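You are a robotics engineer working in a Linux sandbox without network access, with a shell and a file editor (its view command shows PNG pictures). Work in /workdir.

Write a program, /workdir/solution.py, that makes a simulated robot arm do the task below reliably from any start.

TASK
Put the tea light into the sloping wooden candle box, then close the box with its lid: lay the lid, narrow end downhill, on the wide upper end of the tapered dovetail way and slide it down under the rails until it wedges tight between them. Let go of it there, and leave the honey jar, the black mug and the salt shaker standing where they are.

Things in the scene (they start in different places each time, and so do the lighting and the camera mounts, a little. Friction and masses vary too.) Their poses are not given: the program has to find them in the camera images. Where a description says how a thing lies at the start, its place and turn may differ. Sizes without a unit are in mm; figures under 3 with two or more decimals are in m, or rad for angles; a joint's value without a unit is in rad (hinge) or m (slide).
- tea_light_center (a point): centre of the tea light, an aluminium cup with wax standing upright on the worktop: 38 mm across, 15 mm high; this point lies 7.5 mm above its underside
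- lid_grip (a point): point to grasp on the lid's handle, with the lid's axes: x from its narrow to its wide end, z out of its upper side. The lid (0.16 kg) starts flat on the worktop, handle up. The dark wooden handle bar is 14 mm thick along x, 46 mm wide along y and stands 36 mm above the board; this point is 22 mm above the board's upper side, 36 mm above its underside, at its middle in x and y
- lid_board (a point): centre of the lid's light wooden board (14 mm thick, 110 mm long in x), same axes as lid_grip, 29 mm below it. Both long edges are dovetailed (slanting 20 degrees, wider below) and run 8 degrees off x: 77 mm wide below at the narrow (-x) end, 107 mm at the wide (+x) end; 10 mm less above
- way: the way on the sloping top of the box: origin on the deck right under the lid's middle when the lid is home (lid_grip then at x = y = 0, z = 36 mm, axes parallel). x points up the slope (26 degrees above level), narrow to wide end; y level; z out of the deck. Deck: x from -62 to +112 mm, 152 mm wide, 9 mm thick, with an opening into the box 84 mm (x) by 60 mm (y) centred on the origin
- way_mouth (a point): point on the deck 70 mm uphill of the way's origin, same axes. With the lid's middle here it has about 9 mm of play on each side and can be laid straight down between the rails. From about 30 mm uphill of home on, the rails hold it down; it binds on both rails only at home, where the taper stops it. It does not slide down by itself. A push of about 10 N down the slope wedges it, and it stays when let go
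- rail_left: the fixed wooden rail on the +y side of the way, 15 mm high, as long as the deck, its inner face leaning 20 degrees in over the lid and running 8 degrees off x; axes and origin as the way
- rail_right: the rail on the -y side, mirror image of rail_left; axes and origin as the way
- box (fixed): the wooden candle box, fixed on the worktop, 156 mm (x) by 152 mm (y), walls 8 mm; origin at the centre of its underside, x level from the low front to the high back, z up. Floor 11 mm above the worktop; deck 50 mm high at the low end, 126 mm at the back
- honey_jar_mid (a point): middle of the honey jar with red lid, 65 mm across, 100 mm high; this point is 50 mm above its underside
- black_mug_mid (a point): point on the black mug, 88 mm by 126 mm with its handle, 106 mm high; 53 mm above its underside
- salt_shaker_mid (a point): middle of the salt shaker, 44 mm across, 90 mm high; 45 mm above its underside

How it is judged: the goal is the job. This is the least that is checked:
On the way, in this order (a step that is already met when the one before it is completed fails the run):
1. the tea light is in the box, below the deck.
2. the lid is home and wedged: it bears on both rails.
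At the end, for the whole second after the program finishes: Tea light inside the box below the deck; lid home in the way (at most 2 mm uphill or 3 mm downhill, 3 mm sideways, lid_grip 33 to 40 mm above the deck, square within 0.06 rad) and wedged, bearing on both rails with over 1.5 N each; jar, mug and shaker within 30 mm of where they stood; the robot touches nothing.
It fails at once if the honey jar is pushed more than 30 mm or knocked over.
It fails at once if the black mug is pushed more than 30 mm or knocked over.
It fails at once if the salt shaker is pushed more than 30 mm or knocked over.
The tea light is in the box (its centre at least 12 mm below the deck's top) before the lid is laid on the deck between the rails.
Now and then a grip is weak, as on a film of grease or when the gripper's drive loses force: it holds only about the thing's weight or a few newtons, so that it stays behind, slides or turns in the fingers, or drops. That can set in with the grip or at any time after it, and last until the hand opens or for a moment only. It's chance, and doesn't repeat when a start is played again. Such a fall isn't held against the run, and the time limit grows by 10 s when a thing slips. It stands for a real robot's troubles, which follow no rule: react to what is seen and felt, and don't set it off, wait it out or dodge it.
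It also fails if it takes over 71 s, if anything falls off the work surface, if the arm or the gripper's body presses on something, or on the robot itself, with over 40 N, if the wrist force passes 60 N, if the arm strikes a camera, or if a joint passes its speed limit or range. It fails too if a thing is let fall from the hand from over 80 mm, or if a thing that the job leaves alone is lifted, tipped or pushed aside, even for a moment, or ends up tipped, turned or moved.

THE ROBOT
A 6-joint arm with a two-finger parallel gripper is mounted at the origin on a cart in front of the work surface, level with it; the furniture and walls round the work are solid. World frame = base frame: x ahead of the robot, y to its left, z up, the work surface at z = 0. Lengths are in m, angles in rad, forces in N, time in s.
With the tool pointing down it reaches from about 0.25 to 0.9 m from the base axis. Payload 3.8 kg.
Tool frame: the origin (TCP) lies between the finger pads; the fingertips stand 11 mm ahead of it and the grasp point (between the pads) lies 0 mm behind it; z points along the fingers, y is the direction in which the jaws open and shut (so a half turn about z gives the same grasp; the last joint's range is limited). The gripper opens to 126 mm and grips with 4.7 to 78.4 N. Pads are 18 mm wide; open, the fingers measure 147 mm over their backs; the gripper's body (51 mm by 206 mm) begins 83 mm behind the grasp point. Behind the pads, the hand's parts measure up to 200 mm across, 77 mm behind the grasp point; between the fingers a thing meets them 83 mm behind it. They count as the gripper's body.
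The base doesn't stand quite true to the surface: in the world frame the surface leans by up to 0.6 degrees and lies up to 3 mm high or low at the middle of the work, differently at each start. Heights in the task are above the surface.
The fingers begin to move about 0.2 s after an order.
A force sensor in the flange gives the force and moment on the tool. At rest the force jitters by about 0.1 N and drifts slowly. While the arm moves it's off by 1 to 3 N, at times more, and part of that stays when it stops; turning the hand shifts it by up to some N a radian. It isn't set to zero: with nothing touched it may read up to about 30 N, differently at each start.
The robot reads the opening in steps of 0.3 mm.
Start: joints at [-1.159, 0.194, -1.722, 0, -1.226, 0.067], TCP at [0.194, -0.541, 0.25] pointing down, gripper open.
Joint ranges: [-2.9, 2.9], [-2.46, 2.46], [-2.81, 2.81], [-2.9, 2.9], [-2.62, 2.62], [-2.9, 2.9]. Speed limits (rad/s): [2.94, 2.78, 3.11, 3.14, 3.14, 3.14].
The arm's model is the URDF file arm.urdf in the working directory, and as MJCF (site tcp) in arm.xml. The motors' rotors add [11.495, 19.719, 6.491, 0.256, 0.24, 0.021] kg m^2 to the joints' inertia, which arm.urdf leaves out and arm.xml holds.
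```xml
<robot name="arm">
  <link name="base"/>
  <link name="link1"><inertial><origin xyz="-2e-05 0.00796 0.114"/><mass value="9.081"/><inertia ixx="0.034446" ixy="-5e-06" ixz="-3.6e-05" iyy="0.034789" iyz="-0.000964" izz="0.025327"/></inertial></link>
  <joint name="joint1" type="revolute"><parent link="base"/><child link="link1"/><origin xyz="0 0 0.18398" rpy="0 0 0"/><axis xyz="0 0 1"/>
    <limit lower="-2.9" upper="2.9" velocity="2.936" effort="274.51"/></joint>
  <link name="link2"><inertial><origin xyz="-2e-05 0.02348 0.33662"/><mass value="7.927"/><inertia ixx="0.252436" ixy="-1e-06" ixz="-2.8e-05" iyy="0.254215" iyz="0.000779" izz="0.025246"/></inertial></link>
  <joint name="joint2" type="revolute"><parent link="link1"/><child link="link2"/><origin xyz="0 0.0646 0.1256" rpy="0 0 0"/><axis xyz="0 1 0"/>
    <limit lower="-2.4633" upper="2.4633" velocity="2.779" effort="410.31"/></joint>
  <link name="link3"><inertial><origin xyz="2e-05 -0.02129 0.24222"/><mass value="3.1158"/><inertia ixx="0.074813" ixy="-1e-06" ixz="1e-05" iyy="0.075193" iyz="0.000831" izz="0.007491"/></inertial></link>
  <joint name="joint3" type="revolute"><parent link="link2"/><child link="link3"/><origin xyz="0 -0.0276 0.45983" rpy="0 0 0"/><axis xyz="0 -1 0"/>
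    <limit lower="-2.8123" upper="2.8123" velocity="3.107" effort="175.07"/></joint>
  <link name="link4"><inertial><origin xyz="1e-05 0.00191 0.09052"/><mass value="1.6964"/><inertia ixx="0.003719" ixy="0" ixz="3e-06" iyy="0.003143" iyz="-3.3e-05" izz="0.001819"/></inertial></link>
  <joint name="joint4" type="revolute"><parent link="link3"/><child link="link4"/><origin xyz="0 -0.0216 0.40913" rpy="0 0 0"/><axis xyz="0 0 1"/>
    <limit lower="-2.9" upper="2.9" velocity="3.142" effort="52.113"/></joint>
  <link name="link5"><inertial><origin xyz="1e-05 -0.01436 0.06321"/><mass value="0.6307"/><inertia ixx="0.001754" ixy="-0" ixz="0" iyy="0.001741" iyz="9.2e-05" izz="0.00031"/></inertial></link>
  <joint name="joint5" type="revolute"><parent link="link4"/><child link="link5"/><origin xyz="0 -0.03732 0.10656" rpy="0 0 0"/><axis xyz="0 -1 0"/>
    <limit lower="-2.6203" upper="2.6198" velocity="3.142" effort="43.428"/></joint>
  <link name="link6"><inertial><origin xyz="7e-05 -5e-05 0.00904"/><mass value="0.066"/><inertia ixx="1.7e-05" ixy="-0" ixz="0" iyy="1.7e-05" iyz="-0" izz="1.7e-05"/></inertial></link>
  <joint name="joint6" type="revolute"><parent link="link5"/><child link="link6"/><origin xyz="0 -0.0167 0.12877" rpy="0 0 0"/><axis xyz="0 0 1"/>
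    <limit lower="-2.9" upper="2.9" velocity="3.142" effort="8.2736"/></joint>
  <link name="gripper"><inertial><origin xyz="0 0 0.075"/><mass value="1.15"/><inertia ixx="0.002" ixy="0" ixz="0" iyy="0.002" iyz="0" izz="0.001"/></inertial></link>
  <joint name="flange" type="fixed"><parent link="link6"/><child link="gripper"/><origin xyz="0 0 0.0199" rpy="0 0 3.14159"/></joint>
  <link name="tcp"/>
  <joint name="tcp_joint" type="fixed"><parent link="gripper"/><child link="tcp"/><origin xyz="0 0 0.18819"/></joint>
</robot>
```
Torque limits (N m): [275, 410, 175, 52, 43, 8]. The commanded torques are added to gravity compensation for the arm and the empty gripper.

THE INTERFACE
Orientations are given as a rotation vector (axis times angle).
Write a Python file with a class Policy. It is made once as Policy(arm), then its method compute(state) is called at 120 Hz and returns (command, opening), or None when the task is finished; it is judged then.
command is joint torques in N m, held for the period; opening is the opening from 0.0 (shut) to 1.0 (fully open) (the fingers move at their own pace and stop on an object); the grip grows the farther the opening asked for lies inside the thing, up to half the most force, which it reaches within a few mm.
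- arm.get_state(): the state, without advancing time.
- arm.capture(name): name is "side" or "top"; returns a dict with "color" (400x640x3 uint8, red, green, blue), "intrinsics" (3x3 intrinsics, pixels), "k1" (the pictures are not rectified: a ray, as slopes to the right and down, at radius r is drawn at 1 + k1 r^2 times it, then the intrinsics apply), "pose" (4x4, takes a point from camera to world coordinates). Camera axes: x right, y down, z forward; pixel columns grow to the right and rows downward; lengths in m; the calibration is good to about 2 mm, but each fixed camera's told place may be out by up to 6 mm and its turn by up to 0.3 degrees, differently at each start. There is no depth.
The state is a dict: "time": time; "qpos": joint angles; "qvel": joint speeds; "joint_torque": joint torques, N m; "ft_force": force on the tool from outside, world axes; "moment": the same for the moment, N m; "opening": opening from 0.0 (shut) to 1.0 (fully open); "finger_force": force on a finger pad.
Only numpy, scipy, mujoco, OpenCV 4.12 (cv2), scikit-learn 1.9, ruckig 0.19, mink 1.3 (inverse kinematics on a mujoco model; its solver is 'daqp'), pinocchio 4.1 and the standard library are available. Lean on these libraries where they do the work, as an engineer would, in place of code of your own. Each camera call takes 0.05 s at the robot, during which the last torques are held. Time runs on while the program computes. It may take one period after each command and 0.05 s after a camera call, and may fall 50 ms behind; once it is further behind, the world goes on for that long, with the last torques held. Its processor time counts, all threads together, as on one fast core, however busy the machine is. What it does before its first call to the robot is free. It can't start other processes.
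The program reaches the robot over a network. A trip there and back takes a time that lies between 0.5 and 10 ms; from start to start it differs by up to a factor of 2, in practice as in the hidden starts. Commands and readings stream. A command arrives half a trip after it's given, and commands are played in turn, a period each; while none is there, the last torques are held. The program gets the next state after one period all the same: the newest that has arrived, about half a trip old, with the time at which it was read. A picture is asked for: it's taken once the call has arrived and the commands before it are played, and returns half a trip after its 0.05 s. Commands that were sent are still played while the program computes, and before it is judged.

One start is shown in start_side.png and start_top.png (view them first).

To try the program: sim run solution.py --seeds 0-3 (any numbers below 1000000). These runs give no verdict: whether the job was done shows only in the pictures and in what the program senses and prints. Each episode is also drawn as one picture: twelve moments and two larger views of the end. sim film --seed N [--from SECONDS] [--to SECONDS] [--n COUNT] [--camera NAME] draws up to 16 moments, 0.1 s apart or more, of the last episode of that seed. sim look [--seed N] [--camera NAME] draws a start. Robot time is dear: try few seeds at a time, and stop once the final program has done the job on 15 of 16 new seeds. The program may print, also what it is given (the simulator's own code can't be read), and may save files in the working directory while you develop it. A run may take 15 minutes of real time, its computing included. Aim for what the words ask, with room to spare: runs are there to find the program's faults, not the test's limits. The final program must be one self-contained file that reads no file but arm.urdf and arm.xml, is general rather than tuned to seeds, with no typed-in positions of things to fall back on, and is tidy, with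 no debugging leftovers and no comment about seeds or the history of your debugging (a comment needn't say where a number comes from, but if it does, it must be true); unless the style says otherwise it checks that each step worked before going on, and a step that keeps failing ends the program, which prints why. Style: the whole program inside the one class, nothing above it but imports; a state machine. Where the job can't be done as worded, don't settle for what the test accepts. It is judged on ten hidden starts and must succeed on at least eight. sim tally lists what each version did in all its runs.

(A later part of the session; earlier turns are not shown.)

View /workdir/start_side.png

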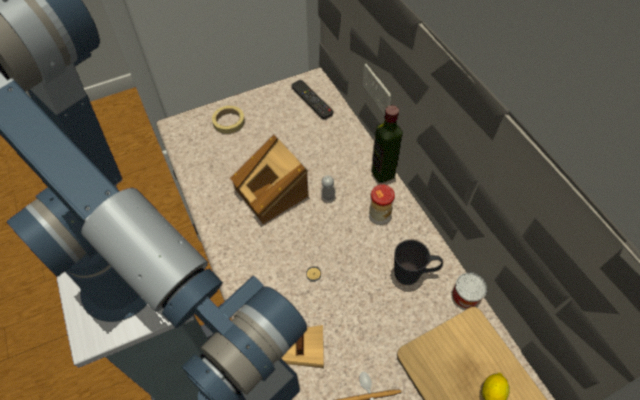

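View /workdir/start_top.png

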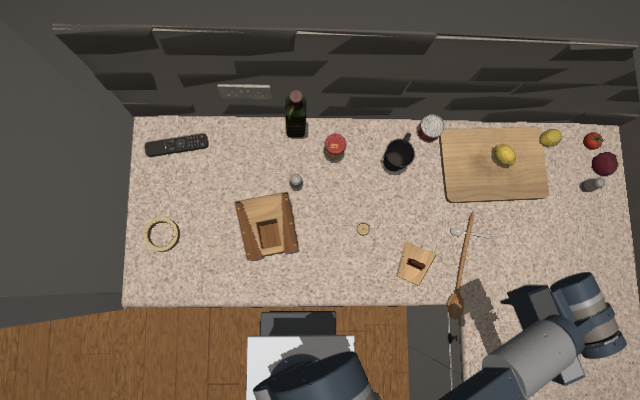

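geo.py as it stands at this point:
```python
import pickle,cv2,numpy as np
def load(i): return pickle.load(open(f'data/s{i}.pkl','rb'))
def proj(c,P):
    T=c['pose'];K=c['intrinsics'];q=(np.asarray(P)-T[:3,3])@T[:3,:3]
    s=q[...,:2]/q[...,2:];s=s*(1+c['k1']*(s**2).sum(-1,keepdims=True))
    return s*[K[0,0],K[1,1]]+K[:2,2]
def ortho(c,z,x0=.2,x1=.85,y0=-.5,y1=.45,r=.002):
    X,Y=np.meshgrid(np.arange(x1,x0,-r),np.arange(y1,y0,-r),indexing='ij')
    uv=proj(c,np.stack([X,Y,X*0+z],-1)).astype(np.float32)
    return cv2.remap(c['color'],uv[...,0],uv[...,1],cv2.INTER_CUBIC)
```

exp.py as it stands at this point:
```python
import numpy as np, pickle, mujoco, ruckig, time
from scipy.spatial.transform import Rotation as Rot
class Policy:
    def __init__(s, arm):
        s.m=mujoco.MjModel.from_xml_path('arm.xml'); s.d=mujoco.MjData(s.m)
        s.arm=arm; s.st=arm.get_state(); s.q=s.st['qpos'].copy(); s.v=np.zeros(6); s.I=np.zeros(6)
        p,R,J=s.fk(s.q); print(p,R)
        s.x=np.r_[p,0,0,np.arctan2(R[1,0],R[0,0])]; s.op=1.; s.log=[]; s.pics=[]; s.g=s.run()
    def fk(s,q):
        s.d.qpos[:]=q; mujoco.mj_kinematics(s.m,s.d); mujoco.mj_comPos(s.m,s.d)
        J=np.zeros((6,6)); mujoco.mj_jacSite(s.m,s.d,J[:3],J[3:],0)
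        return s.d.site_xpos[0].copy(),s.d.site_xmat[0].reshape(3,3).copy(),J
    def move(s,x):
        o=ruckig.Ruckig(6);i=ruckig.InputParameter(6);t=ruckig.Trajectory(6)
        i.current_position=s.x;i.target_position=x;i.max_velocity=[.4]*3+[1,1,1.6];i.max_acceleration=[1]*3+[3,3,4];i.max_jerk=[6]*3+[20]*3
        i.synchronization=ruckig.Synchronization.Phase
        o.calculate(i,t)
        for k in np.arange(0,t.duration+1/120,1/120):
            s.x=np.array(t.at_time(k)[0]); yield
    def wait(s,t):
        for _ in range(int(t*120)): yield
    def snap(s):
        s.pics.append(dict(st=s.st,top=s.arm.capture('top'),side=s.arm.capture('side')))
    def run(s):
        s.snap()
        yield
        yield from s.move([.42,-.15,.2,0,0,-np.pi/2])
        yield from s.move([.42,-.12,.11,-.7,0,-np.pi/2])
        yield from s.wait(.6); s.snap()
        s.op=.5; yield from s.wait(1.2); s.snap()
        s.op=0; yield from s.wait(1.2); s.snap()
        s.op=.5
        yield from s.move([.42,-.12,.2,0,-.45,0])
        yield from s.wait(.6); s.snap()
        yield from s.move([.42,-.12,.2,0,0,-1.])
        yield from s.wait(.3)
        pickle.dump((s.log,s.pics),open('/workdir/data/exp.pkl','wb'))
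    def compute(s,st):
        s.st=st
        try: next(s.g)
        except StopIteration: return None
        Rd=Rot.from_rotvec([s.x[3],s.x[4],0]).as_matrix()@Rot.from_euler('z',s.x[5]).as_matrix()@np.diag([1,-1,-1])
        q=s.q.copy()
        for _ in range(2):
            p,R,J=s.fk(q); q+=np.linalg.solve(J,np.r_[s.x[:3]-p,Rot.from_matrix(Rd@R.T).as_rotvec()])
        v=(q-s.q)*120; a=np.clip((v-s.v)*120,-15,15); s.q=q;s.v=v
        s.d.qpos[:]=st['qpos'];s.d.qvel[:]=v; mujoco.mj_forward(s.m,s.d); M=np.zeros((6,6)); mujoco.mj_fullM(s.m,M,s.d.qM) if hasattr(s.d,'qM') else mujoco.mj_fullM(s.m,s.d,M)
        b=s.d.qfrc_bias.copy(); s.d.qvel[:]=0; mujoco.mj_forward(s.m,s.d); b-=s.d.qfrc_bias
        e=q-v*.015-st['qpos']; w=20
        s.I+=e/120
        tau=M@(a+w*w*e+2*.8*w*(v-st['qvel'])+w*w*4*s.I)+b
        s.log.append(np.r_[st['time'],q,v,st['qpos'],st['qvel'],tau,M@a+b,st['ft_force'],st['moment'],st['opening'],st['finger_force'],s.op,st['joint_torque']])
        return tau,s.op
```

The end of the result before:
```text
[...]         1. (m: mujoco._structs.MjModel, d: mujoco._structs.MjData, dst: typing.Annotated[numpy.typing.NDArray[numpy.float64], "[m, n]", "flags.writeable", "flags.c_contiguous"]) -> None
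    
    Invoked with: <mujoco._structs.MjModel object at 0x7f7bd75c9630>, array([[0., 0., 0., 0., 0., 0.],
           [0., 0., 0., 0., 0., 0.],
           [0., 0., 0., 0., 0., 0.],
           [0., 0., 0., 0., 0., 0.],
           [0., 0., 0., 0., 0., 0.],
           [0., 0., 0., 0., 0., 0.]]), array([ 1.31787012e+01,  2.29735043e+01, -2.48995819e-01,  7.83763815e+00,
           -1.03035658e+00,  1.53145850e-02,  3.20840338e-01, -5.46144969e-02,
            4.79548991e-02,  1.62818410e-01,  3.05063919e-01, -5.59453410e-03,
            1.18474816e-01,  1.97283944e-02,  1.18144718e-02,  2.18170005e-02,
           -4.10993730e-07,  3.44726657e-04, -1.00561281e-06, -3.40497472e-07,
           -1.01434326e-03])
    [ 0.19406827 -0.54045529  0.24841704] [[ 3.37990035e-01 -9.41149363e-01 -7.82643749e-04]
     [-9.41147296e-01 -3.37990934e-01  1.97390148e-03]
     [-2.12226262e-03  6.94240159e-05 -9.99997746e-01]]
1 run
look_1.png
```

```bash
cd /workdir; sed -i "s/mujoco.mj_fullM(s.m,M,s.d.qM) if hasattr(s.d,'qM') else //" exp.py; sim run exp.py --seeds 3; python - <<'E'
import pickle,numpy as np,cv2
np.set_printoptions(precision=2,suppress=True,linewidth=200)
L,P=pickle.load(open('data/exp.pkl','rb'));L=np.array(L)
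for r in L[::12]: print('%.2f'%r[0],'v',r[7:13],'e',(r[1:7]-r[7:13]*.015-r[13:19])*1e3,'fr',r[25:31]-r[31:37],'F',r[37:40],r[43:46])
cv2.imwrite('m.png',np.vstack([np.hstack([p['top']['color'],p['side']['color']])[...,::-1] for p in P[1:]]))
E
```

View /workdir/m.png

```text
seed 3: ran (11.3 s)
  peaks (forces smoothed over 0.04 s; joint_speed as a share of its limit): {'wrist_N': 5.74, 'joint_speed': 1.06}
  printed:
    [ 0.19406827 -0.54045529  0.24841704] [[ 3.37990035e-01 -9.41149363e-01 -7.82643749e-04]
     [-9.41147296e-01 -3.37990934e-01  1.97390148e-03]
     [-2.12226262e-03  6.94240159e-05 -9.99997746e-01]]
seed 3 drawn, picture: /workdir/pics/film_18_3.png
1 run
0.00 v [ 0.01 -0.18 -0.21 -0.01  0.29  0.01] e [-0.03  1.19  1.41  0.06 -1.92 -0.06] fr [   3.56 -113.69  -42.05   -0.03    1.74    0.01] F [8.51 0.19 1.23] [1. 0. 1.]
0.20 v [ 0.04 -0.03 -0.05 -0.    0.01  0.06] e [ 0.74 -1.17 -1.35 -0.05  2.3   1.14] fr [ 17.1  -28.25 -12.01   0.21   0.29   0.05] F [ 7.52 -1.84  2.15] [1. 0. 1.]
0.30 v [ 0.17 -0.15 -0.2  -0.    0.05  0.26] e [ 1.83 -1.88 -2.16 -0.05  4.87 13.82] fr [ 20.93 -32.89 -12.67   0.25   1.13   0.33] F [ 7.24 -1.36 -0.29] [1. 0. 1.]
0.40 v [ 0.35 -0.28 -0.38 -0.    0.1   0.53] e [ 1.6  -1.46 -1.89 -0.05 11.91 44.6 ] fr [ 23.14 -33.61 -13.05   0.25   2.81   0.7 ] F [ 7.49 -1.74  0.59] [1. 0. 1.]
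0.50 v [ 0.55 -0.4  -0.53 -0.    0.13  0.82] e [ 1.46 -1.32 -1.89 -0.05 17.67 53.9 ] fr [ 27.85 -38.7  -14.78   0.3    3.24   0.82] F [ 6.55 -3.07  0.86] [1. 0. 1.]
0.60 v [ 0.75 -0.46 -0.59 -0.    0.14  1.09] e [ 1.71 -1.46 -2.1  -0.06 13.41 49.18] fr [ 32.36 -40.31 -15.32   0.34   3.02   0.91] F [ 7.37 -0.13  0.52] [1. 0. 1.]
0.70 v [ 0.86 -0.42 -0.54 -0.    0.12  1.21] e [ 2.53 -1.76 -2.41 -0.08  7.95 40.  ] fr [ 37.17 -39.83 -16.11   0.38   2.92   0.96] F [ 8.98 -0.02  0.87] [1. 0. 1.]
0.80 v [ 0.93 -0.34 -0.45 -0.    0.11  1.28] e [ 2.69 -1.42 -1.86 -0.07  3.86 28.53] fr [ 38.94 -38.73 -14.58   0.36   2.88   0.97] F [ 8.47 -0.21 -0.57] [1. 0. 1.]
0.90 v [ 0.98 -0.26 -0.36  0.    0.1   1.34] e [ 2.16 -0.73 -0.9  -0.07  1.38 18.16] fr [ 38.55 -35.48 -13.48   0.36   2.86   0.98] F [ 8.67  0.78 -0.66] [1. 0. 1.]
1.00 v [ 1.03 -0.16 -0.26  0.    0.1   1.38] e [ 1.64 -0.15 -0.1  -0.07  0.16 10.82] fr [ 39.47 -31.98 -11.98   0.35   2.89   0.98] F [ 8.05 -0.47 -0.07] [1. 0. 1.]
1.10 v [ 1.05 -0.05 -0.16  0.    0.1   1.4 ] e [ 1.29  0.22  0.3  -0.07 -0.31  6.27] fr [ 40.06 -27.1  -11.48   0.34   2.9    0.98] F [ 8.95 -0.3   0.37] [1. 0. 1.]
1.20 v [ 0.96  0.05 -0.05 -0.    0.1   1.28] e [ 1.57  1.09  0.6  -0.1  -0.4   3.56] fr [ 39.36   5.42 -10.74   0.37   2.91   0.96] F [ 8.14 -0.23 -1.15] [1. 0. 1.]
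1.30 v [ 0.71  0.1   0.02 -0.    0.08  0.95] e [ 1.89  5.5   1.18 -0.09 -0.55 -1.54] fr [36.26 40.16 -8.47  0.38  2.89  0.87] F [9.34 0.5  0.58] [1. 0. 1.]
1.40 v [ 0.44  0.09  0.04 -0.    0.05  0.59] e [  0.63   5.63   4.04  -0.1   -1.57 -10.61] fr [27.8  32.82  8.56  0.15  2.86  0.75] F [ 9.59  0.13 -0.  ] [1. 0. 1.]
1.50 v [ 0.18  0.04  0.02 -0.    0.02  0.25] e [ -1.01   3.91   6.48  -0.1   -2.67 -19.36] fr [20.85 27.89 14.06  0.02  2.82  0.62] F [ 8.2  -0.1  -0.34] [1. 0. 1.]
1.60 v [0.02 0.01 0.   0.   0.   0.03] e [ -2.53   2.07   4.96  -0.08  -2.4  -25.36] fr [16.14 26.25 11.   -0.    2.76  0.53] F [ 7.94 -0.57  0.64] [1. 0. 1.]
1.70 v [ 0.01 -0.   -0.   -0.01  0.01  0.01] e [ -3.56   0.67   2.7   -0.07  -2.32 -26.36] fr [14.48 24.7   9.3  -0.11  2.65  0.47] F [ 7.55 -0.53  0.48] [1. 0. 1.]
1.80 v [ 0.14 -0.02 -0.09 -0.18  0.11  0.22] e [ -3.54  -0.25  -0.37  -5.92   0.63 -19.23] fr [ 17.32  10.18 -10.81  -2.53   3.12   0.59] F [ 7.63 -2.06  0.57] [1. 0. 1.]
1.90 v [ 0.39 -0.04 -0.24 -0.52  0.27  0.64] e [ -2.52  -3.51  -4.5  -23.51   1.8   -4.84] fr [ 22.26 -35.48 -14.74  -5.11   3.     0.67] F [ 8.66 -1.35  0.42] [1. 0. 1.]
2.00 v [ 0.64 -0.02 -0.38 -0.91  0.39  1.13] e [ -0.6   -4.96  -4.48 -26.23   2.65  10.42] fr [ 30.87 -31.83 -13.38  -5.52   3.21   0.83] F [ 8.51 -1.16  1.54] [1. 0. 1.]
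2.10 v [ 0.81  0.09 -0.45 -1.22  0.36  1.55] e [  1.53  -2.34  -3.55 -23.32   3.31  25.11] fr [ 35.85  24.49 -13.88  -5.93   3.26   1.  ] F [ 7.12 -1.28  0.57] [1. 0. 1.]
2.20 v [ 0.81  0.24 -0.41 -1.28  0.2   1.68] e [  3.31   2.5   -2.95 -20.24   2.48  33.34] fr [ 38.64  41.86 -14.22  -6.13   3.11   1.09] F [7.81 0.52 0.27] [1. 0. 1.]
2.30 v [ 0.77  0.4  -0.33 -1.25  0.02  1.7 ] e [  2.96   3.14  -2.12 -14.71   0.09  30.32] fr [ 35.24  39.01 -13.41  -6.04   2.86   1.11] F [ 8.99 -0.91  0.52] [1. 0. 1.]
2.40 v [ 0.71  0.54 -0.23 -1.14 -0.14  1.63] e [ 1.73  2.52 -1.1  -8.74 -5.42 21.35] fr [ 32.23  40.38 -12.32  -5.84   1.24   1.09] F [ 8.24 -1.63  1.44] [1. 0. 1.]
2.50 v [ 0.56  0.57 -0.12 -0.84 -0.23  1.29] e [  1.25   2.62  -0.2   -4.25 -24.    10.72] fr [ 30.12  43.8  -11.25  -5.43  -2.56   1.  ] F [ 8.47 -0.72  0.01] [1. 0. 1.]
2.60 v [ 0.34  0.42 -0.03 -0.48 -0.19  0.79] e [  0.63   3.15   0.78   0.68 -39.36  -4.19] fr [ 25.68  42.71 -10.18  -4.8   -3.86   0.84] F [ 9.34  0.82 -1.24] [1. 0. 1.]
2.70 v [ 0.14  0.2  -0.01 -0.19 -0.1   0.33] e [ -0.69   2.43   1.35   5.85 -31.07 -20.15] fr [19.3  35.24 -9.31 -4.3  -3.24  0.67] F [ 8.24 -0.09 -1.94] [1. 0. 1.]
2.80 v [ 0.02  0.02 -0.   -0.02 -0.01  0.04] e [ -1.95   0.62   1.28   9.2  -17.37 -31.34] fr [16.58 27.68 -8.72 -3.95 -2.89  0.54] F [ 8.98 -1.44 -0.26] [1. 0. 1.]
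2.90 v [-0.  0.  0. -0.  0.  0.] e [ -2.79  -1.45   1.26  10.13  -7.24 -34.06] fr [14.1  22.44 -7.38 -3.71 -2.78  0.46] F [ 9.2  -1.    0.23] [1. 0. 1.]
3.00 v [ 0. -0.  0.  0.  0.  0.] e [ -2.8   -1.88   1.25  10.13  -2.21 -34.06] fr [ 9.01 20.97 -5.81 -3.28 -2.81  0.34] F [ 8.73 -0.79 -0.3 ] [1. 0. 1.]
3.10 v [0. 0. 0. 0. 0. 0.] e [ -2.8   -1.88   1.25  10.13  -0.11 -34.06] fr [ 4.52 15.14 -4.56 -2.84 -2.83  0.22] F [ 9.04 -0.94 -0.3 ] [1. 0. 1.]
3.20 v [0. 0. 0. 0. 0. 0.] e [ -2.8   -1.88   1.25  10.13   0.65 -34.06] fr [-1.27  8.43 -3.36 -2.37 -2.86  0.11] F [ 9.49 -0.47 -0.28] [1. 0. 1.]
3.30 v [0. 0. 0. 0. 0. 0.] e [ -2.81  -1.88   1.25  10.13   0.88 -34.06] fr [-7.01  2.7  -1.71 -1.93 -2.86 -0.01] F [ 9.34 -0.9  -0.39] [1. 0. 1.]
3.40 v [0. 0. 0. 0. 0. 0.] e [ -2.81  -1.88   1.25  10.13   0.9  -34.06] fr [-12.47  -3.51  -0.22  -1.49  -2.86  -0.13] F [ 9.42 -0.85 -0.54] [1. 0. 1.]
3.61 v [0. 0. 0. 0. 0. 0.] e [ -2.8   -1.88   1.26  10.14   0.9  -34.06] fr [-18.02 -10.67   1.19  -1.06  -2.86  -0.24] F [ 8.91 -1.01 -0.57] [1.  0.  0.5]
3.71 v [0. 0. 0. 0. 0. 0.] e [ -2.54  -1.88   1.25  10.13   0.9  -34.06] fr [-17.33 -18.05   2.9   -0.61  -2.82  -0.36] F [ 8.97 -0.48 -0.32] [1.  0.  0.5]
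3.81 v [0. 0. 0. 0. 0. 0.] e [ -1.37  -1.88   1.25  10.13   0.9  -34.06] fr [-15.45 -24.24   4.62  -0.18  -2.77  -0.48] F [ 9.2  -0.18 -0.13] [0.97 0.   0.5 ]
3.91 v [0. 0. 0. 0. 0. 0.] e [ -0.63  -1.88   1.25  10.13   0.9  -34.06] fr [-16.56 -29.66   5.33   0.28  -2.73  -0.6 ] F [ 8.72 -0.11 -0.46] [0.82 0.   0.5 ]
4.01 v [0. 0. 0. 0. 0. 0.] e [ -0.29  -1.56   1.24  10.14   0.9  -30.45] fr [-16.42 -27.02   6.8    0.76  -2.69  -0.59] F [ 9.26 -0.52  0.04] [0.65 0.   0.5 ]
4.11 v [0. 0. 0. 0. 0. 0.] e [ -0.16  -0.77   1.25  10.13   0.91 -16.23] fr [-16.22 -25.28   8.09   1.25  -2.64  -0.55] F [ 8.38 -0.51  0.5 ] [0.52 0.   0.5 ]
4.21 v [0. 0. 0. 0. 0. 0.] e [-0.12 -0.35  1.25 10.13  0.9  -6.34] fr [-16.13 -26.75   9.27   1.72  -2.59  -0.54] F [ 8.45 -0.22  0.3 ] [0.5 0.  0.5]
4.31 v [0. 0. 0. 0. 0. 0.] e [-0.12 -0.17  1.25 10.13  0.91 -1.17] fr [-16.91 -27.03  10.82   2.18  -2.54  -0.53] F [ 8.5  -0.64  0.13] [0.5 0.  0.5]
4.41 v [0. 0. 0. 0. 0. 0.] e [-0.11 -0.06  1.19 10.13  0.91  0.93] fr [-16.9  -26.33  10.32   2.69  -2.5   -0.52] F [ 7.79 -0.37 -0.07] [0.5 0.  0.5]
4.51 v [0. 0. 0. 0. 0. 0.] e [-0.12 -0.04  0.51 10.13  0.9   1.35] fr [-16.88 -27.41   9.71   3.2   -2.49  -0.52] F [ 7.91 -0.58  0.87] [0.5 0.  0.5]
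4.61 v [0. 0. 0. 0. 0. 0.] e [-0.12 -0.04  0.21 10.13  0.9   1.35] fr [-17.12 -27.01   9.53   3.7   -2.46  -0.52] F [ 8.06 -0.72  0.67] [0.5 0.  0.5]
4.71 v [0. 0. 0. 0. 0. 0.] e [-0.12 -0.04  0.15 10.13  0.9   1.35] fr [-17.51 -27.45   9.8    4.21  -2.43  -0.51] F [ 7.94 -0.2   0.15] [0.5 0.  0.5]
4.91 v [0. 0. 0. 0. 0. 0.] e [-0.12 -0.03  0.16 10.13  0.9   1.35] fr [-18.14 -25.75   9.4    4.71  -2.43  -0.5 ] F [ 7.58 -0.29  0.42] [0.5 0.  0. ]
5.01 v [0. 0. 0. 0. 0. 0.] e [-0.12 -0.03  0.14  8.05  0.9   1.35] fr [-17.79 -27.68  10.22   4.17  -2.34  -0.5 ] F [ 8.41 -0.79  0.42] [0.5 0.  0. ]
5.11 v [0. 0. 0. 0. 0. 0.] e [-0.12 -0.03  0.16  1.39  0.9   1.35] fr [-17.99 -27.59  10.16   3.86  -2.29  -0.5 ] F [ 9.08 -1.22  0.43] [0.47 0.   0.  ]
5.21 v [0. 0. 0. 0. 0. 0.] e [-0.12 -0.04  0.15 -0.97  0.91  1.35] fr [-18.39 -27.74  10.75   3.88  -2.24  -0.49] F [ 8.81 -0.56 -0.45] [0.32 0.   0.  ]
5.31 v [0. 0. 0. 0. 0. 0.] e [-0.12 -0.03  0.15 -1.2   0.9   1.35] fr [-18.27 -27.8   10.61   3.88  -2.18  -0.49] F [ 9.11 -0.36 -0.35] [0.15 0.   0.  ]
5.41 v [0. 0. 0. 0. 0. 0.] e [-0.12 -0.04  0.16 -1.21  0.9   1.35] fr [-19.41 -27.99  10.58   3.83  -2.16  -0.48] F [ 9.31 -0.23 -0.68] [0.02 0.   0.  ]
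5.51 v [0. 0. 0. 0. 0. 0.] e [-0.12 -0.04  0.15 -1.2   0.91  1.35] fr [-19.69 -28.24  11.17   3.75  -2.12  -0.48] F [ 9.13 -0.54 -0.39] [0. 0. 0.]
5.61 v [0. 0. 0. 0. 0. 0.] e [-0.12 -0.04  0.15 -1.21  0.91  1.35] fr [-20.06 -27.86  11.48   3.69  -2.07  -0.47] F [ 9.13 -0.19 -0.22] [0. 0. 0.]
5.71 v [0. 0. 0. 0. 0. 0.] e [-0.12 -0.03  0.15 -1.21  0.9   1.35] fr [-19.42 -28.58  11.55   3.61  -2.03  -0.47] F [ 9.24 -0.21 -0.31] [0. 0. 0.]
5.81 v [0. 0. 0. 0. 0. 0.] e [-0.12 -0.04 -0.01 -1.21  0.9   1.35] fr [-20.25 -27.23   9.93   3.59  -1.99  -0.46] F [ 9.16 -0.4  -0.1 ] [0. 0. 0.]
5.91 v [0. 0. 0. 0. 0. 0.] e [ 0.33 -0.04 -0.44 -1.21  0.9   1.34] fr [-15.36 -28.56   9.5    3.54  -1.92  -0.46] F [ 9.03 -0.25 -0.68] [0. 0. 0.]
6.01 v [0. 0. 0. 0. 0. 0.] e [ 0.5  -0.03 -0.48 -1.21  0.91  1.35] fr [-15.91 -29.01   9.12   3.5   -1.9   -0.45] F [ 9.04 -0.14 -0.67] [0. 0. 0.]
6.22 v [-0.   -0.01 -0.    0.    0.01 -0.02] e [ 0.51 -0.05 -0.49 -1.2   0.91  1.31] fr [-14.99 -32.35   7.65   3.47  -1.8   -0.46] F [ 8.75 -0.39 -0.36] [0.  0.  0.5]
6.32 v [-0.04 -0.1  -0.04  0.03  0.07 -0.25] e [ 0.27  0.49 -1.76 -0.23  3.31 -5.61] fr [-17.39 -28.54  -5.94   4.05  -0.99  -0.6 ] F [ 8.86  0.2  -1.06] [0.  0.  0.5]
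6.42 v [-0.11 -0.28 -0.11  0.09  0.2  -0.74] e [  0.26   0.85  -4.56   3.09  14.93 -11.87] fr [-17.8  -32.14 -13.21   4.39   2.02  -0.72] F [ 9.77  0.14 -0.48] [0.03 0.   0.5 ]
6.52 v [-0.2  -0.49 -0.17  0.18  0.34 -1.3 ] e [ -0.09   0.29  -4.19   1.57  30.75 -21.76] fr [-20.31 -39.9  -11.44   4.16   3.83  -0.9 ] F [ 7.74 -0.5  -0.52] [0.18 0.   0.5 ]
6.62 v [-0.3  -0.67 -0.22  0.32  0.48 -1.89] e [ -0.44  -0.59  -2.95   1.37  27.62 -32.71] fr [-22.17 -44.76 -11.23   4.36   3.58  -1.1 ] F [9.17 0.21 0.46] [0.36 0.   0.5 ]
6.72 v [-0.4  -0.75 -0.22  0.49  0.55 -2.33] e [ -0.88  -1.65  -2.09   2.63  18.87 -41.66] fr [-24.97 -49.01 -11.19   4.63   3.49  -1.27] F [ 8.36  0.4  -0.74] [0.48 0.   0.5 ]
6.82 v [-0.46 -0.72 -0.18  0.66  0.54 -2.54] e [ -1.33  -2.25  -1.58   4.48  11.56 -43.49] fr [-27.5  -50.3  -11.84   4.97   3.4   -1.37] F [ 8.23 -0.66 -0.09] [0.5 0.  0.5]
6.92 v [-0.52 -0.66 -0.13  0.85  0.5  -2.72] e [ -1.32  -1.79  -0.99   5.86   6.29 -37.24] fr [-28.63 -45.52 -11.26   5.27   3.32  -1.43] F [ 8.7  -0.33 -0.29] [0.5 0.  0.5]
7.02 v [-0.58 -0.59 -0.07  1.07  0.43 -2.93] e [ -1.05  -0.95  -0.53   6.85   2.89 -29.08] fr [-29.84 -41.67 -10.75   5.61   3.26  -1.48] F [ 8.44 -0.82  0.37] [0.5 0.  0.5]
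7.12 v [-0.65 -0.5  -0.01  1.31  0.33 -3.16] e [ -0.87  -0.32  -0.2    7.78   1.03 -23.2 ] fr [-31.26 -39.21 -10.16   6.     3.19  -1.54] F [ 8.97  0.33 -1.18] [0.5 0.  0.5]
7.22 v [-0.71 -0.4   0.05  1.52  0.19 -3.32] e [ -0.81   0.11   1.56   9.28  -0.93 -20.52] fr [-31.58 -35.     6.71   6.34   3.11  -1.6 ] F [ 8.29 -0.14 -1.02] [0.5 0.  0.5]
7.32 v [-0.69 -0.26  0.09  1.46  0.02 -3.02] e [ -1.27   0.28   5.42  11.19  -4.03 -17.7 ] fr [-32.05 -33.07  15.23   6.43   2.95  -1.56] F [ 6.49 -0.09 -0.49] [0.5 0.  0.5]
7.42 v [-0.54 -0.14  0.08  1.1  -0.08 -2.23] e [-1.67  0.66  4.97  8.65 -7.77 -4.58] fr [-30.97 -29.24  11.94   5.96   1.82  -1.35] F [ 6.68  0.04 -0.62] [0.5 0.  0.5]
7.52 v [-0.33 -0.06  0.05  0.65 -0.09 -1.32] e [ -0.99   1.17   3.3    1.08 -16.58  19.93] fr [-25.4  -26.08  10.6    5.14   0.13  -1.04] F [ 7.6  -0.04 -1.07] [0.5 0.  0.5]
7.62 v [-0.12 -0.02  0.02  0.24 -0.04 -0.48] e [  0.3    1.37   1.91  -7.07 -23.38  44.88] fr [-19.73 -24.23   9.92   4.36  -1.19  -0.73] F [ 6.88 -0.17  0.01] [0.5 0.  0.5]
7.72 v [-0.01 -0.    0.    0.02 -0.   -0.04] e [  1.91   1.23   0.99 -12.95 -25.54  61.24] fr [-15.33 -23.69   9.96   3.83  -2.31  -0.52] F [ 6.97 -0.1   0.12] [0.5 0.  0.5]
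7.82 v [-0. -0.  0.  0.  0. -0.] e [  2.75   1.19   0.54 -14.34 -25.65  63.14] fr [-14.98 -19.86   9.93   3.55  -3.52  -0.36] F [7.31 0.11 0.07] [0.5 0.  0.5]
7.92 v [-0. -0.  0.  0.  0. -0.] e [  2.75   1.19   0.33 -14.33 -19.52  63.14] fr [ -9.84 -15.29  10.42   2.91  -2.96  -0.14] F [ 7.14 -0.5  -0.01] [0.5 0.  0.5]
8.02 v [-0. -0.  0.  0.  0. -0.] e [  2.75   1.19   0.15 -14.33 -10.87  63.14] fr [ -3.81 -11.1   10.41   2.28  -2.82   0.08] F [ 7.01 -0.18  0.6 ] [0.5 0.  0.5]
8.12 v [-0. -0.  0.  0.  0. -0.] e [  2.75   1.19   0.05 -14.33  -5.35  63.14] fr [ 0.65 -7.77 10.3   1.66 -2.79  0.3 ] F [ 7.12 -0.92  0.38] [0.5 0.  0.5]
8.22 v [-0. -0.  0.  0.  0. -0.] e [  2.75   1.19   0.05 -14.33  -2.44  63.14] fr [ 6.37 -4.03 10.17  1.06 -2.84  0.52] F [ 7.09 -0.53 -0.49] [0.5 0.  0.5]
8.32 v [-0. -0.  0.  0.  0. -0.] e [  2.75   1.19   0.05 -14.34  -1.11  61.04] fr [11.09  0.54 10.58  0.42 -2.83  0.63] F [ 7.09 -0.96 -0.14] [0.5 0.  0.5]
8.52 v [ 0.    0.01  0.01 -0.01 -0.01  0.03] e [  2.76   1.22   0.07 -14.37  -0.64  23.91] fr [17.61  7.44 10.86 -0.27 -2.97  0.52] F [ 7.16 -0.04 -0.49] [0.5 0.  0.5]
8.62 v [ 0.03  0.06  0.06 -0.08 -0.08  0.3 ] e [  2.45   2.34  -0.15 -17.33  -1.81  21.76] fr [17.09 32.25 10.36 -1.95 -3.06  0.61] F [ 6.8   0.18 -0.49] [0.5 0.  0.5]
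8.72 v [ 0.08  0.16  0.16 -0.2  -0.24  0.81] e [  1.54   2.08  -0.45 -29.25  -0.63  22.65] fr [17.2  28.94 11.18 -4.87 -3.02  0.75] F [ 6.6   0.78 -0.29] [0.5 0.  0.5]
8.82 v [ 0.13  0.27  0.28 -0.3  -0.4   1.32] e [  1.08   1.41  -0.24 -29.8   -1.29  28.63] fr [19.05 31.62 13.05 -4.69 -3.22  0.92] F [ 7.28 -0.14 -0.56] [0.5 0.  0.5]
8.92 v [ 0.16  0.4   0.4  -0.35 -0.56  1.75] e [  0.91   1.06   0.18 -21.18  -2.41  35.09] fr [18.92 35.02 13.5  -4.58 -3.43  1.08] F [ 6.96 -0.07 -0.05] [0.5 0.  0.5]
9.02 v [ 0.16  0.47  0.46 -0.32 -0.66  1.94] e [  0.93   1.22   0.76 -12.6   -3.4   37.75] fr [20.76 38.4  14.55 -4.48 -3.54  1.17] F [ 7.64  0.33 -0.07] [0.5 0.  0.5]
9.12 v [ 0.14  0.5   0.48 -0.26 -0.67  1.89] e [ 0.79  1.48  1.18 -5.92 -3.54 32.39] fr [19.52 41.1  14.78 -4.34 -3.58  1.18] F [ 8.52 -0.09  0.29] [0.5 0.  0.5]
9.22 v [ 0.12  0.46  0.44 -0.19 -0.61  1.68] e [ 0.5   1.46  1.21 -1.34 -2.74 20.57] fr [19.79 39.29 14.32 -4.23 -3.5   1.12] F [7.46 0.41 0.89] [0.5 0.  0.5]
9.32 v [ 0.08  0.36  0.34 -0.13 -0.46  1.26] e [ 0.19  1.39  1.09  1.3  -1.4   5.38] fr [17.64 38.17 13.61 -4.12 -3.35  0.99] F [ 7.91 -0.1  -0.  ] [0.5 0.  0.5]
9.42 v [ 0.05  0.23  0.22 -0.07 -0.3   0.8 ] e [ -0.07   0.89   0.59   2.67   0.48 -11.39] fr [17.71 33.87 12.34 -4.   -3.14  0.83] F [8.16 0.1  0.5 ] [0.5 0.  0.5]
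9.52 v [ 0.02  0.11  0.1  -0.03 -0.13  0.36] e [ -0.29   0.16  -0.07   3.03   2.21 -25.12] fr [16.68 30.42 11.43 -3.94 -2.93  0.67] F [ 8.79 -0.1   0.68] [0.5 0.  0.5]
9.62 v [ 0.    0.02  0.02 -0.01 -0.03  0.07] e [ -0.45  -0.61  -0.72   2.8    3.46 -33.59] fr [15.72 26.69  9.69 -3.91 -2.81  0.54] F [ 8.47 -0.14  0.64] [0.5 0.  0.5]
9.72 v [ 0. -0.  0. -0. -0.  0.] e [ -0.49  -1.24  -1.19   2.61   3.98 -34.84] fr [15.53 25.19  9.92 -3.78 -2.71  0.45] F [8.53 0.2  0.49] [0.5 0.  0.5]
9.82 v [-0.  0. -0. -0.  0. -0.] e [ -0.49  -1.33  -1.26   2.6    3.98 -34.84] fr [15.11 22.3   8.95 -3.62 -2.56  0.33] F [8.83 0.12 0.43] [0.5 0.  0.5]
9.92 v [ 0. -0.  0. -0. -0.  0.] e [ -0.49  -1.33  -1.27   2.61   3.97 -34.84] fr [14.76 17.32  7.37 -3.52 -2.4   0.21] F [8.44 0.1  0.43] [0.5 0.  0.5]
```

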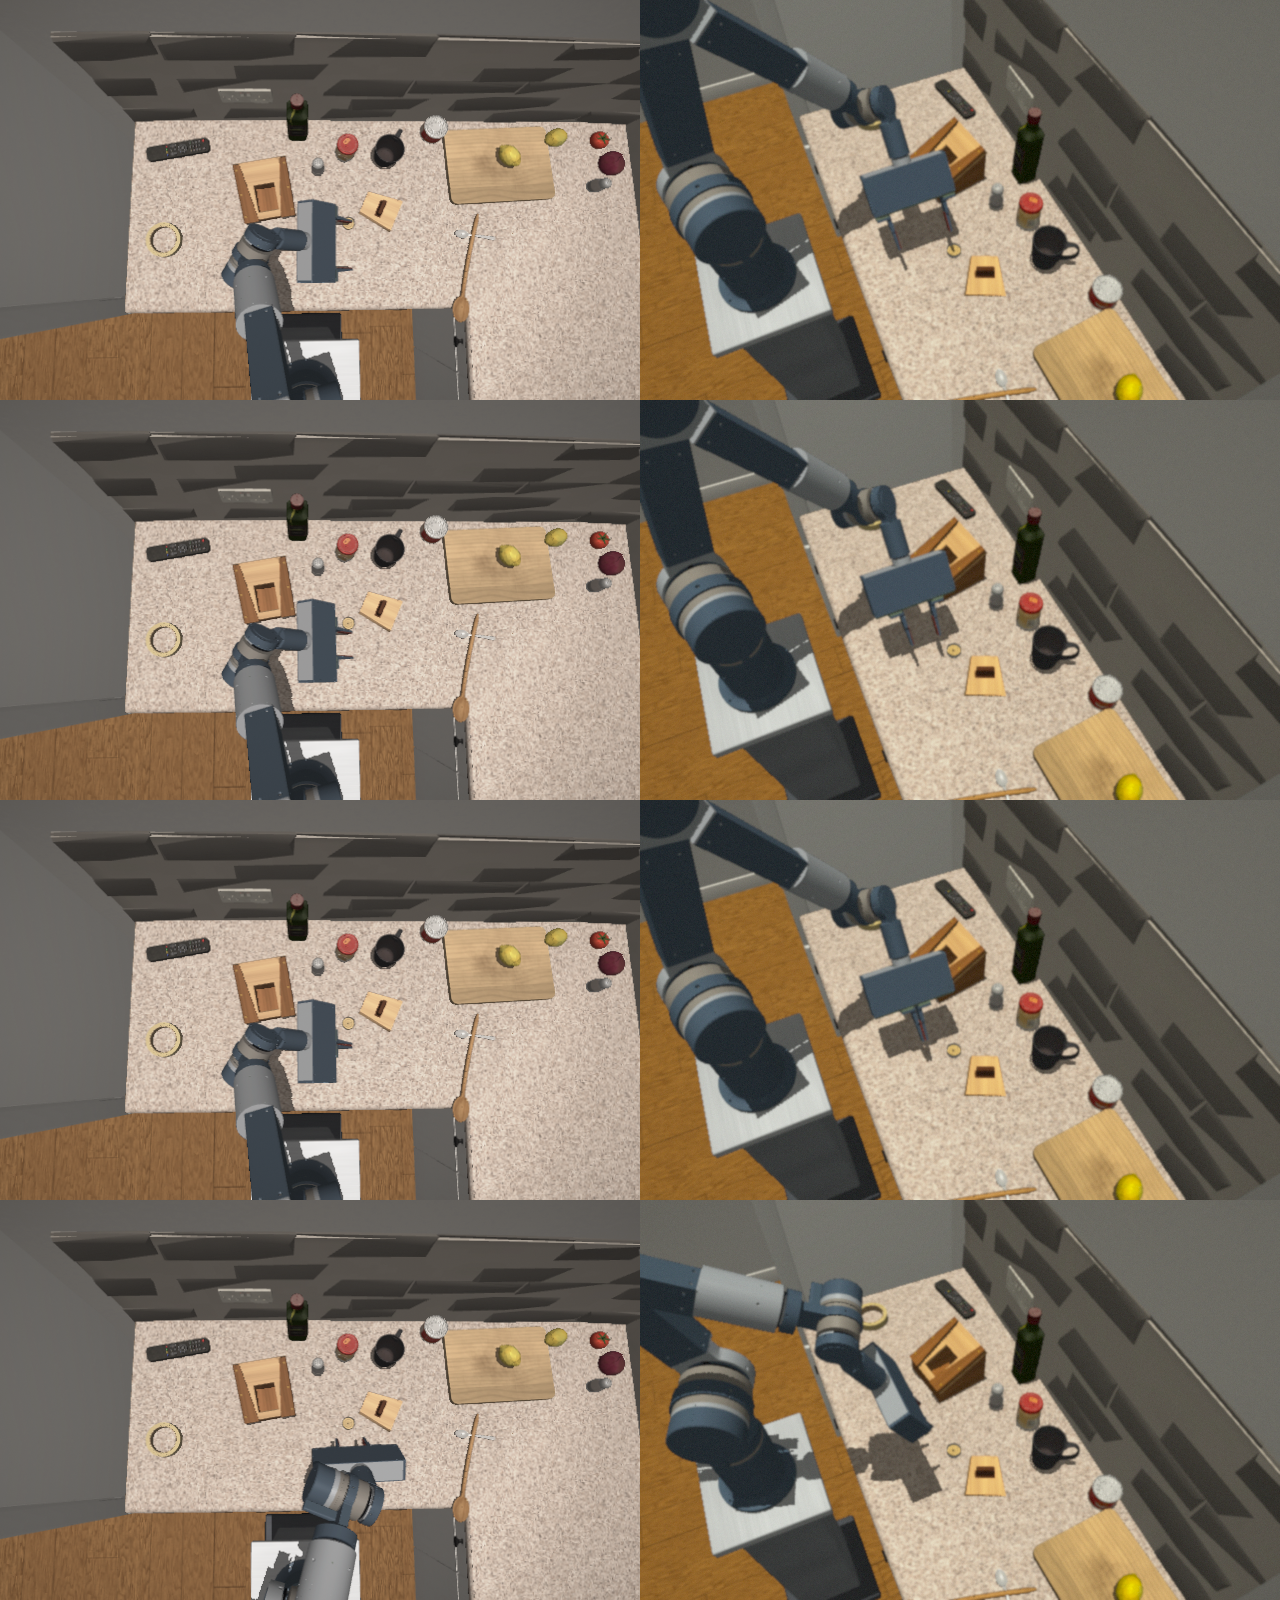

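```bash
cd /workdir; python - <<'E'
from geo import *
import mujoco,itertools
np.set_printoptions(precision=2,suppress=True,linewidth=200)
L,P=pickle.load(open('data/exp.pkl','rb'));L=np.array(L)
for j in range(6):
    v=L[:,19+j]; k=abs(v)>.05; f=(L[:,25+j]-L[:,31+j])[k]
    A=np.c_[np.sign(v[k]),v[k],np.ones(k.sum())]; x=np.linalg.lstsq(A,f,rcond=None)[0]; print(j,x,np.std(A@x-f), 'vnoise',L[400:420,19+j].std()*1e3,'qn',L[360:380,13+j].std()*1e6)
m=mujoco.MjModel.from_xml_path('arm.xml'); d=mujoco.MjData(m)
rows=[]
for p in P[1:3]:
  d.qpos[:]=p['st']['qpos'];mujoco.mj_kinematics(m,d);o=d.site_xpos[0];R=d.site_xmat[0].reshape(3,3)
  r=[]
  for n in('top','side'):
    c=p[n];u=proj(c,o-R[:,2]*.08).astype(int)-[60,55];S=7
    im=cv2.resize(c['color'][u[1]:u[1]+110,u[0]:u[0]+120,::-1],None,fx=S,fy=S,interpolation=cv2.INTER_CUBIC)
    g=p['st']['opening']*.063
    for pt in list(itertools.product([-.0255,.0255],[-.103,.103],[-.083,-.165]))+list(itertools.product([-.009,.009],[-g-.0105,-g,g,g+.0105],[.011])):
        cv2.circle(im,tuple(((proj(c,o+R@pt)-u+.5)*S).astype(int).tolist()),2,(0,0,255),-1)
    r.append(im)
  rows.append(np.hstack(r))
cv2.imwrite('m.png',np.vstack(rows))
E
```

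View /workdir/m.png

```text
0 [16.02 24.11 -0.  ] 0.9327899234729297 vnoise 2.9470130141338773 qn 3.0634329580775295
1 [27.04 28.03  0.95] 6.248430315720476 vnoise 0.8545728203245819 qn 2.2122691732809407
2 [10.57  8.09  0.15] 2.291123555857279 vnoise 0.78120670902826 qn 3.6516498782281817
3 [ 3.93  1.64 -0.02] 0.16044922384878926 vnoise 0.616855747481868 qn 2.0071340341091237
4 [ 2.86  1.05 -0.02] 0.23162996187961743 vnoise 0.7587573997974002 qn 277.8275974823204
5 [0.52 0.34 0.  ] 0.024638623558602205 vnoise 0.8504905362684685 qn 3.297509054948466
```

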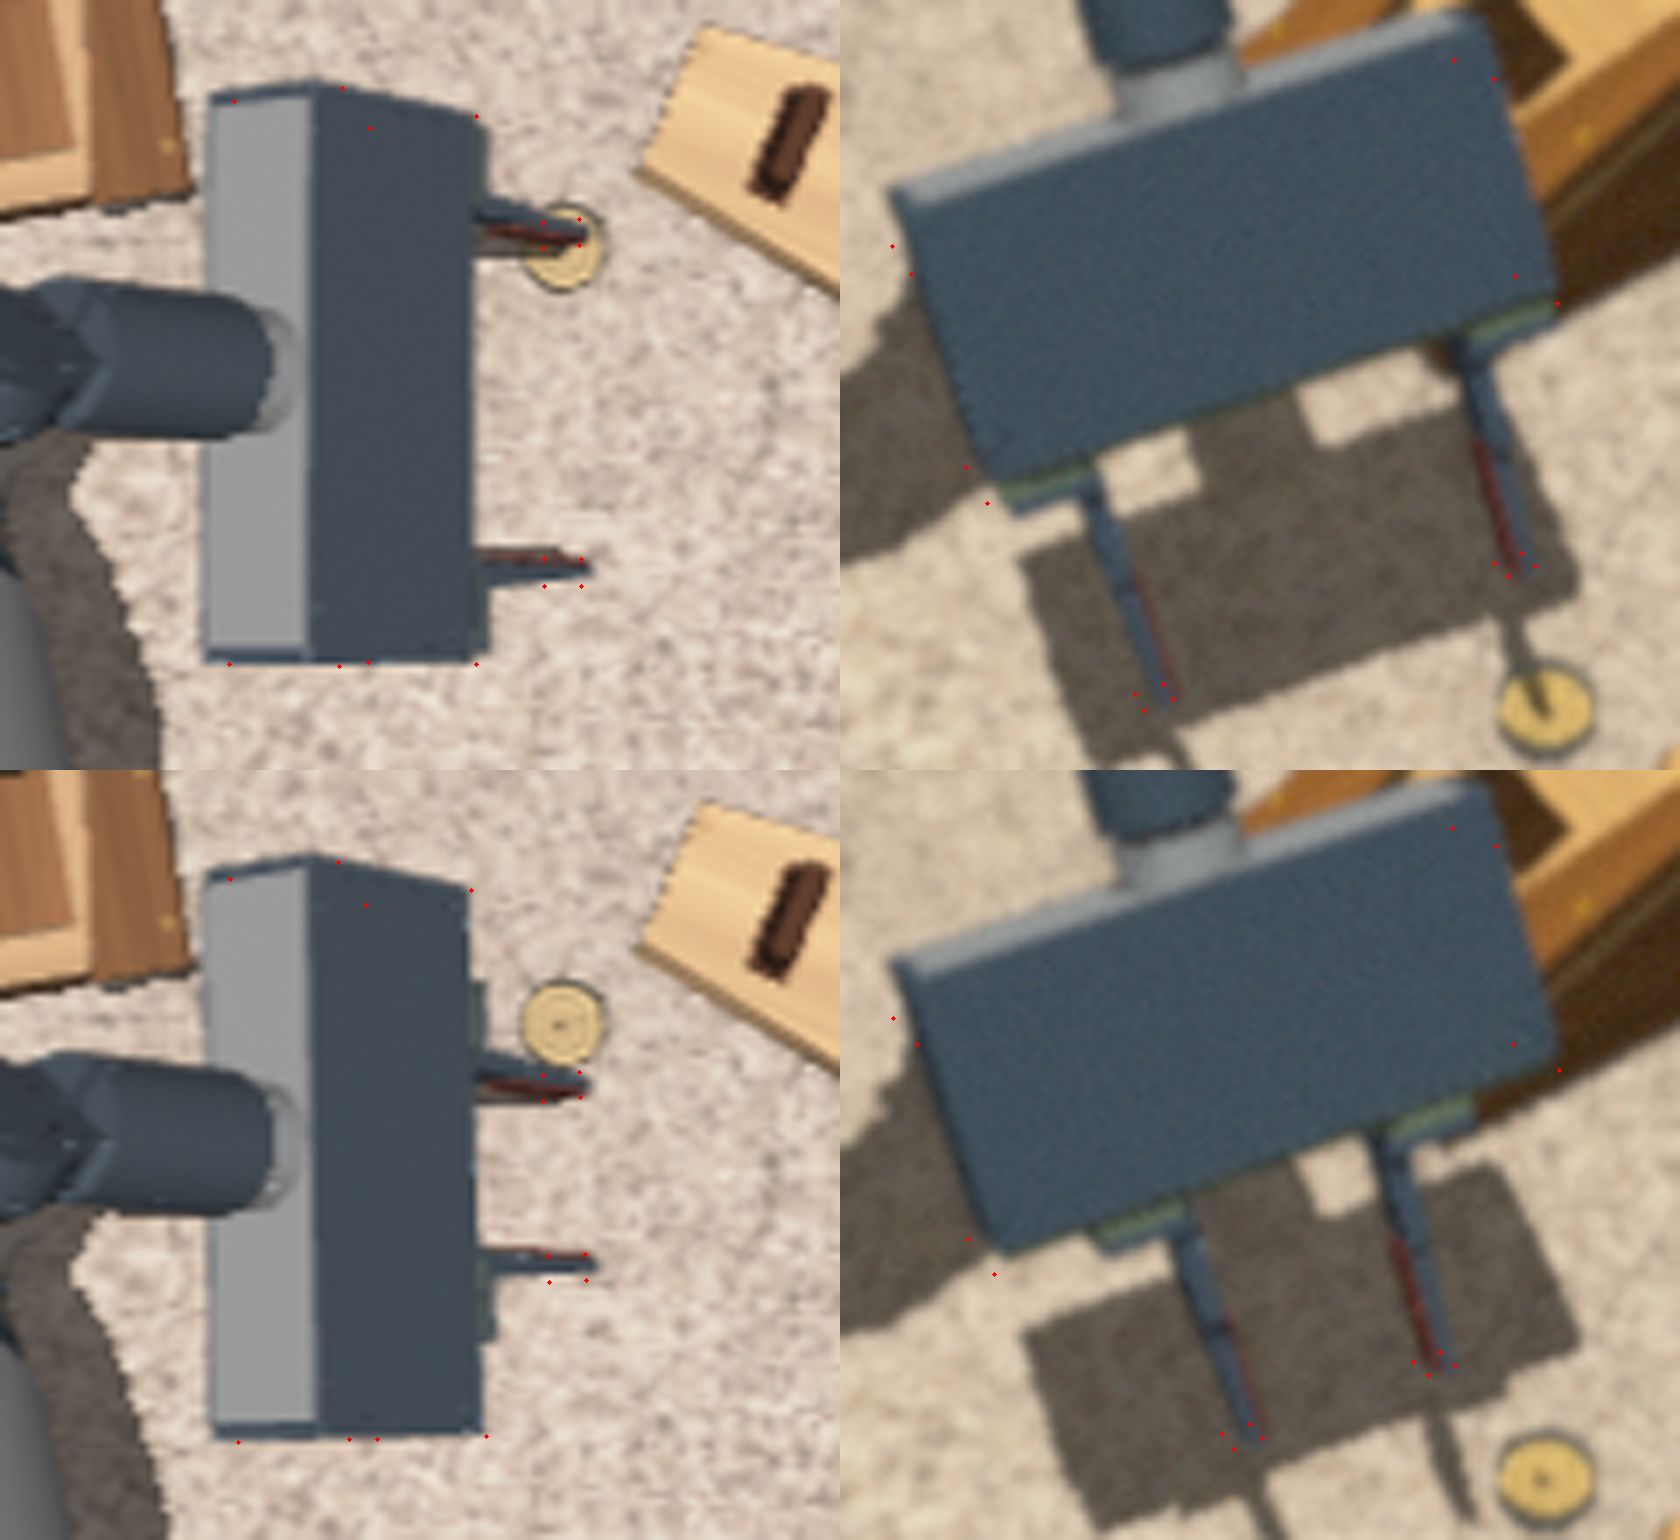

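```bash
cd /workdir; python - <<'E'
from geo import *
rows=[]
for i in (1,5,6,8,11,13,14):
    o=np.log(ortho(load(i)['top'][0],0.014,r=.0025,x0=.3,x1=.85).astype(np.float32)+5)
    o-=np.median(o.reshape(-1,3),0)
    R,G,B=o.transpose(2,0,1)
    rows.append(np.hstack([(R+G)/2-B,(R-B)*.7,(R-G),(R+G+B)/6])*300+110)
cv2.imwrite('m.png',np.clip(np.vstack(rows),0,255).astype(np.uint8))
E
```

View /workdir/m.png

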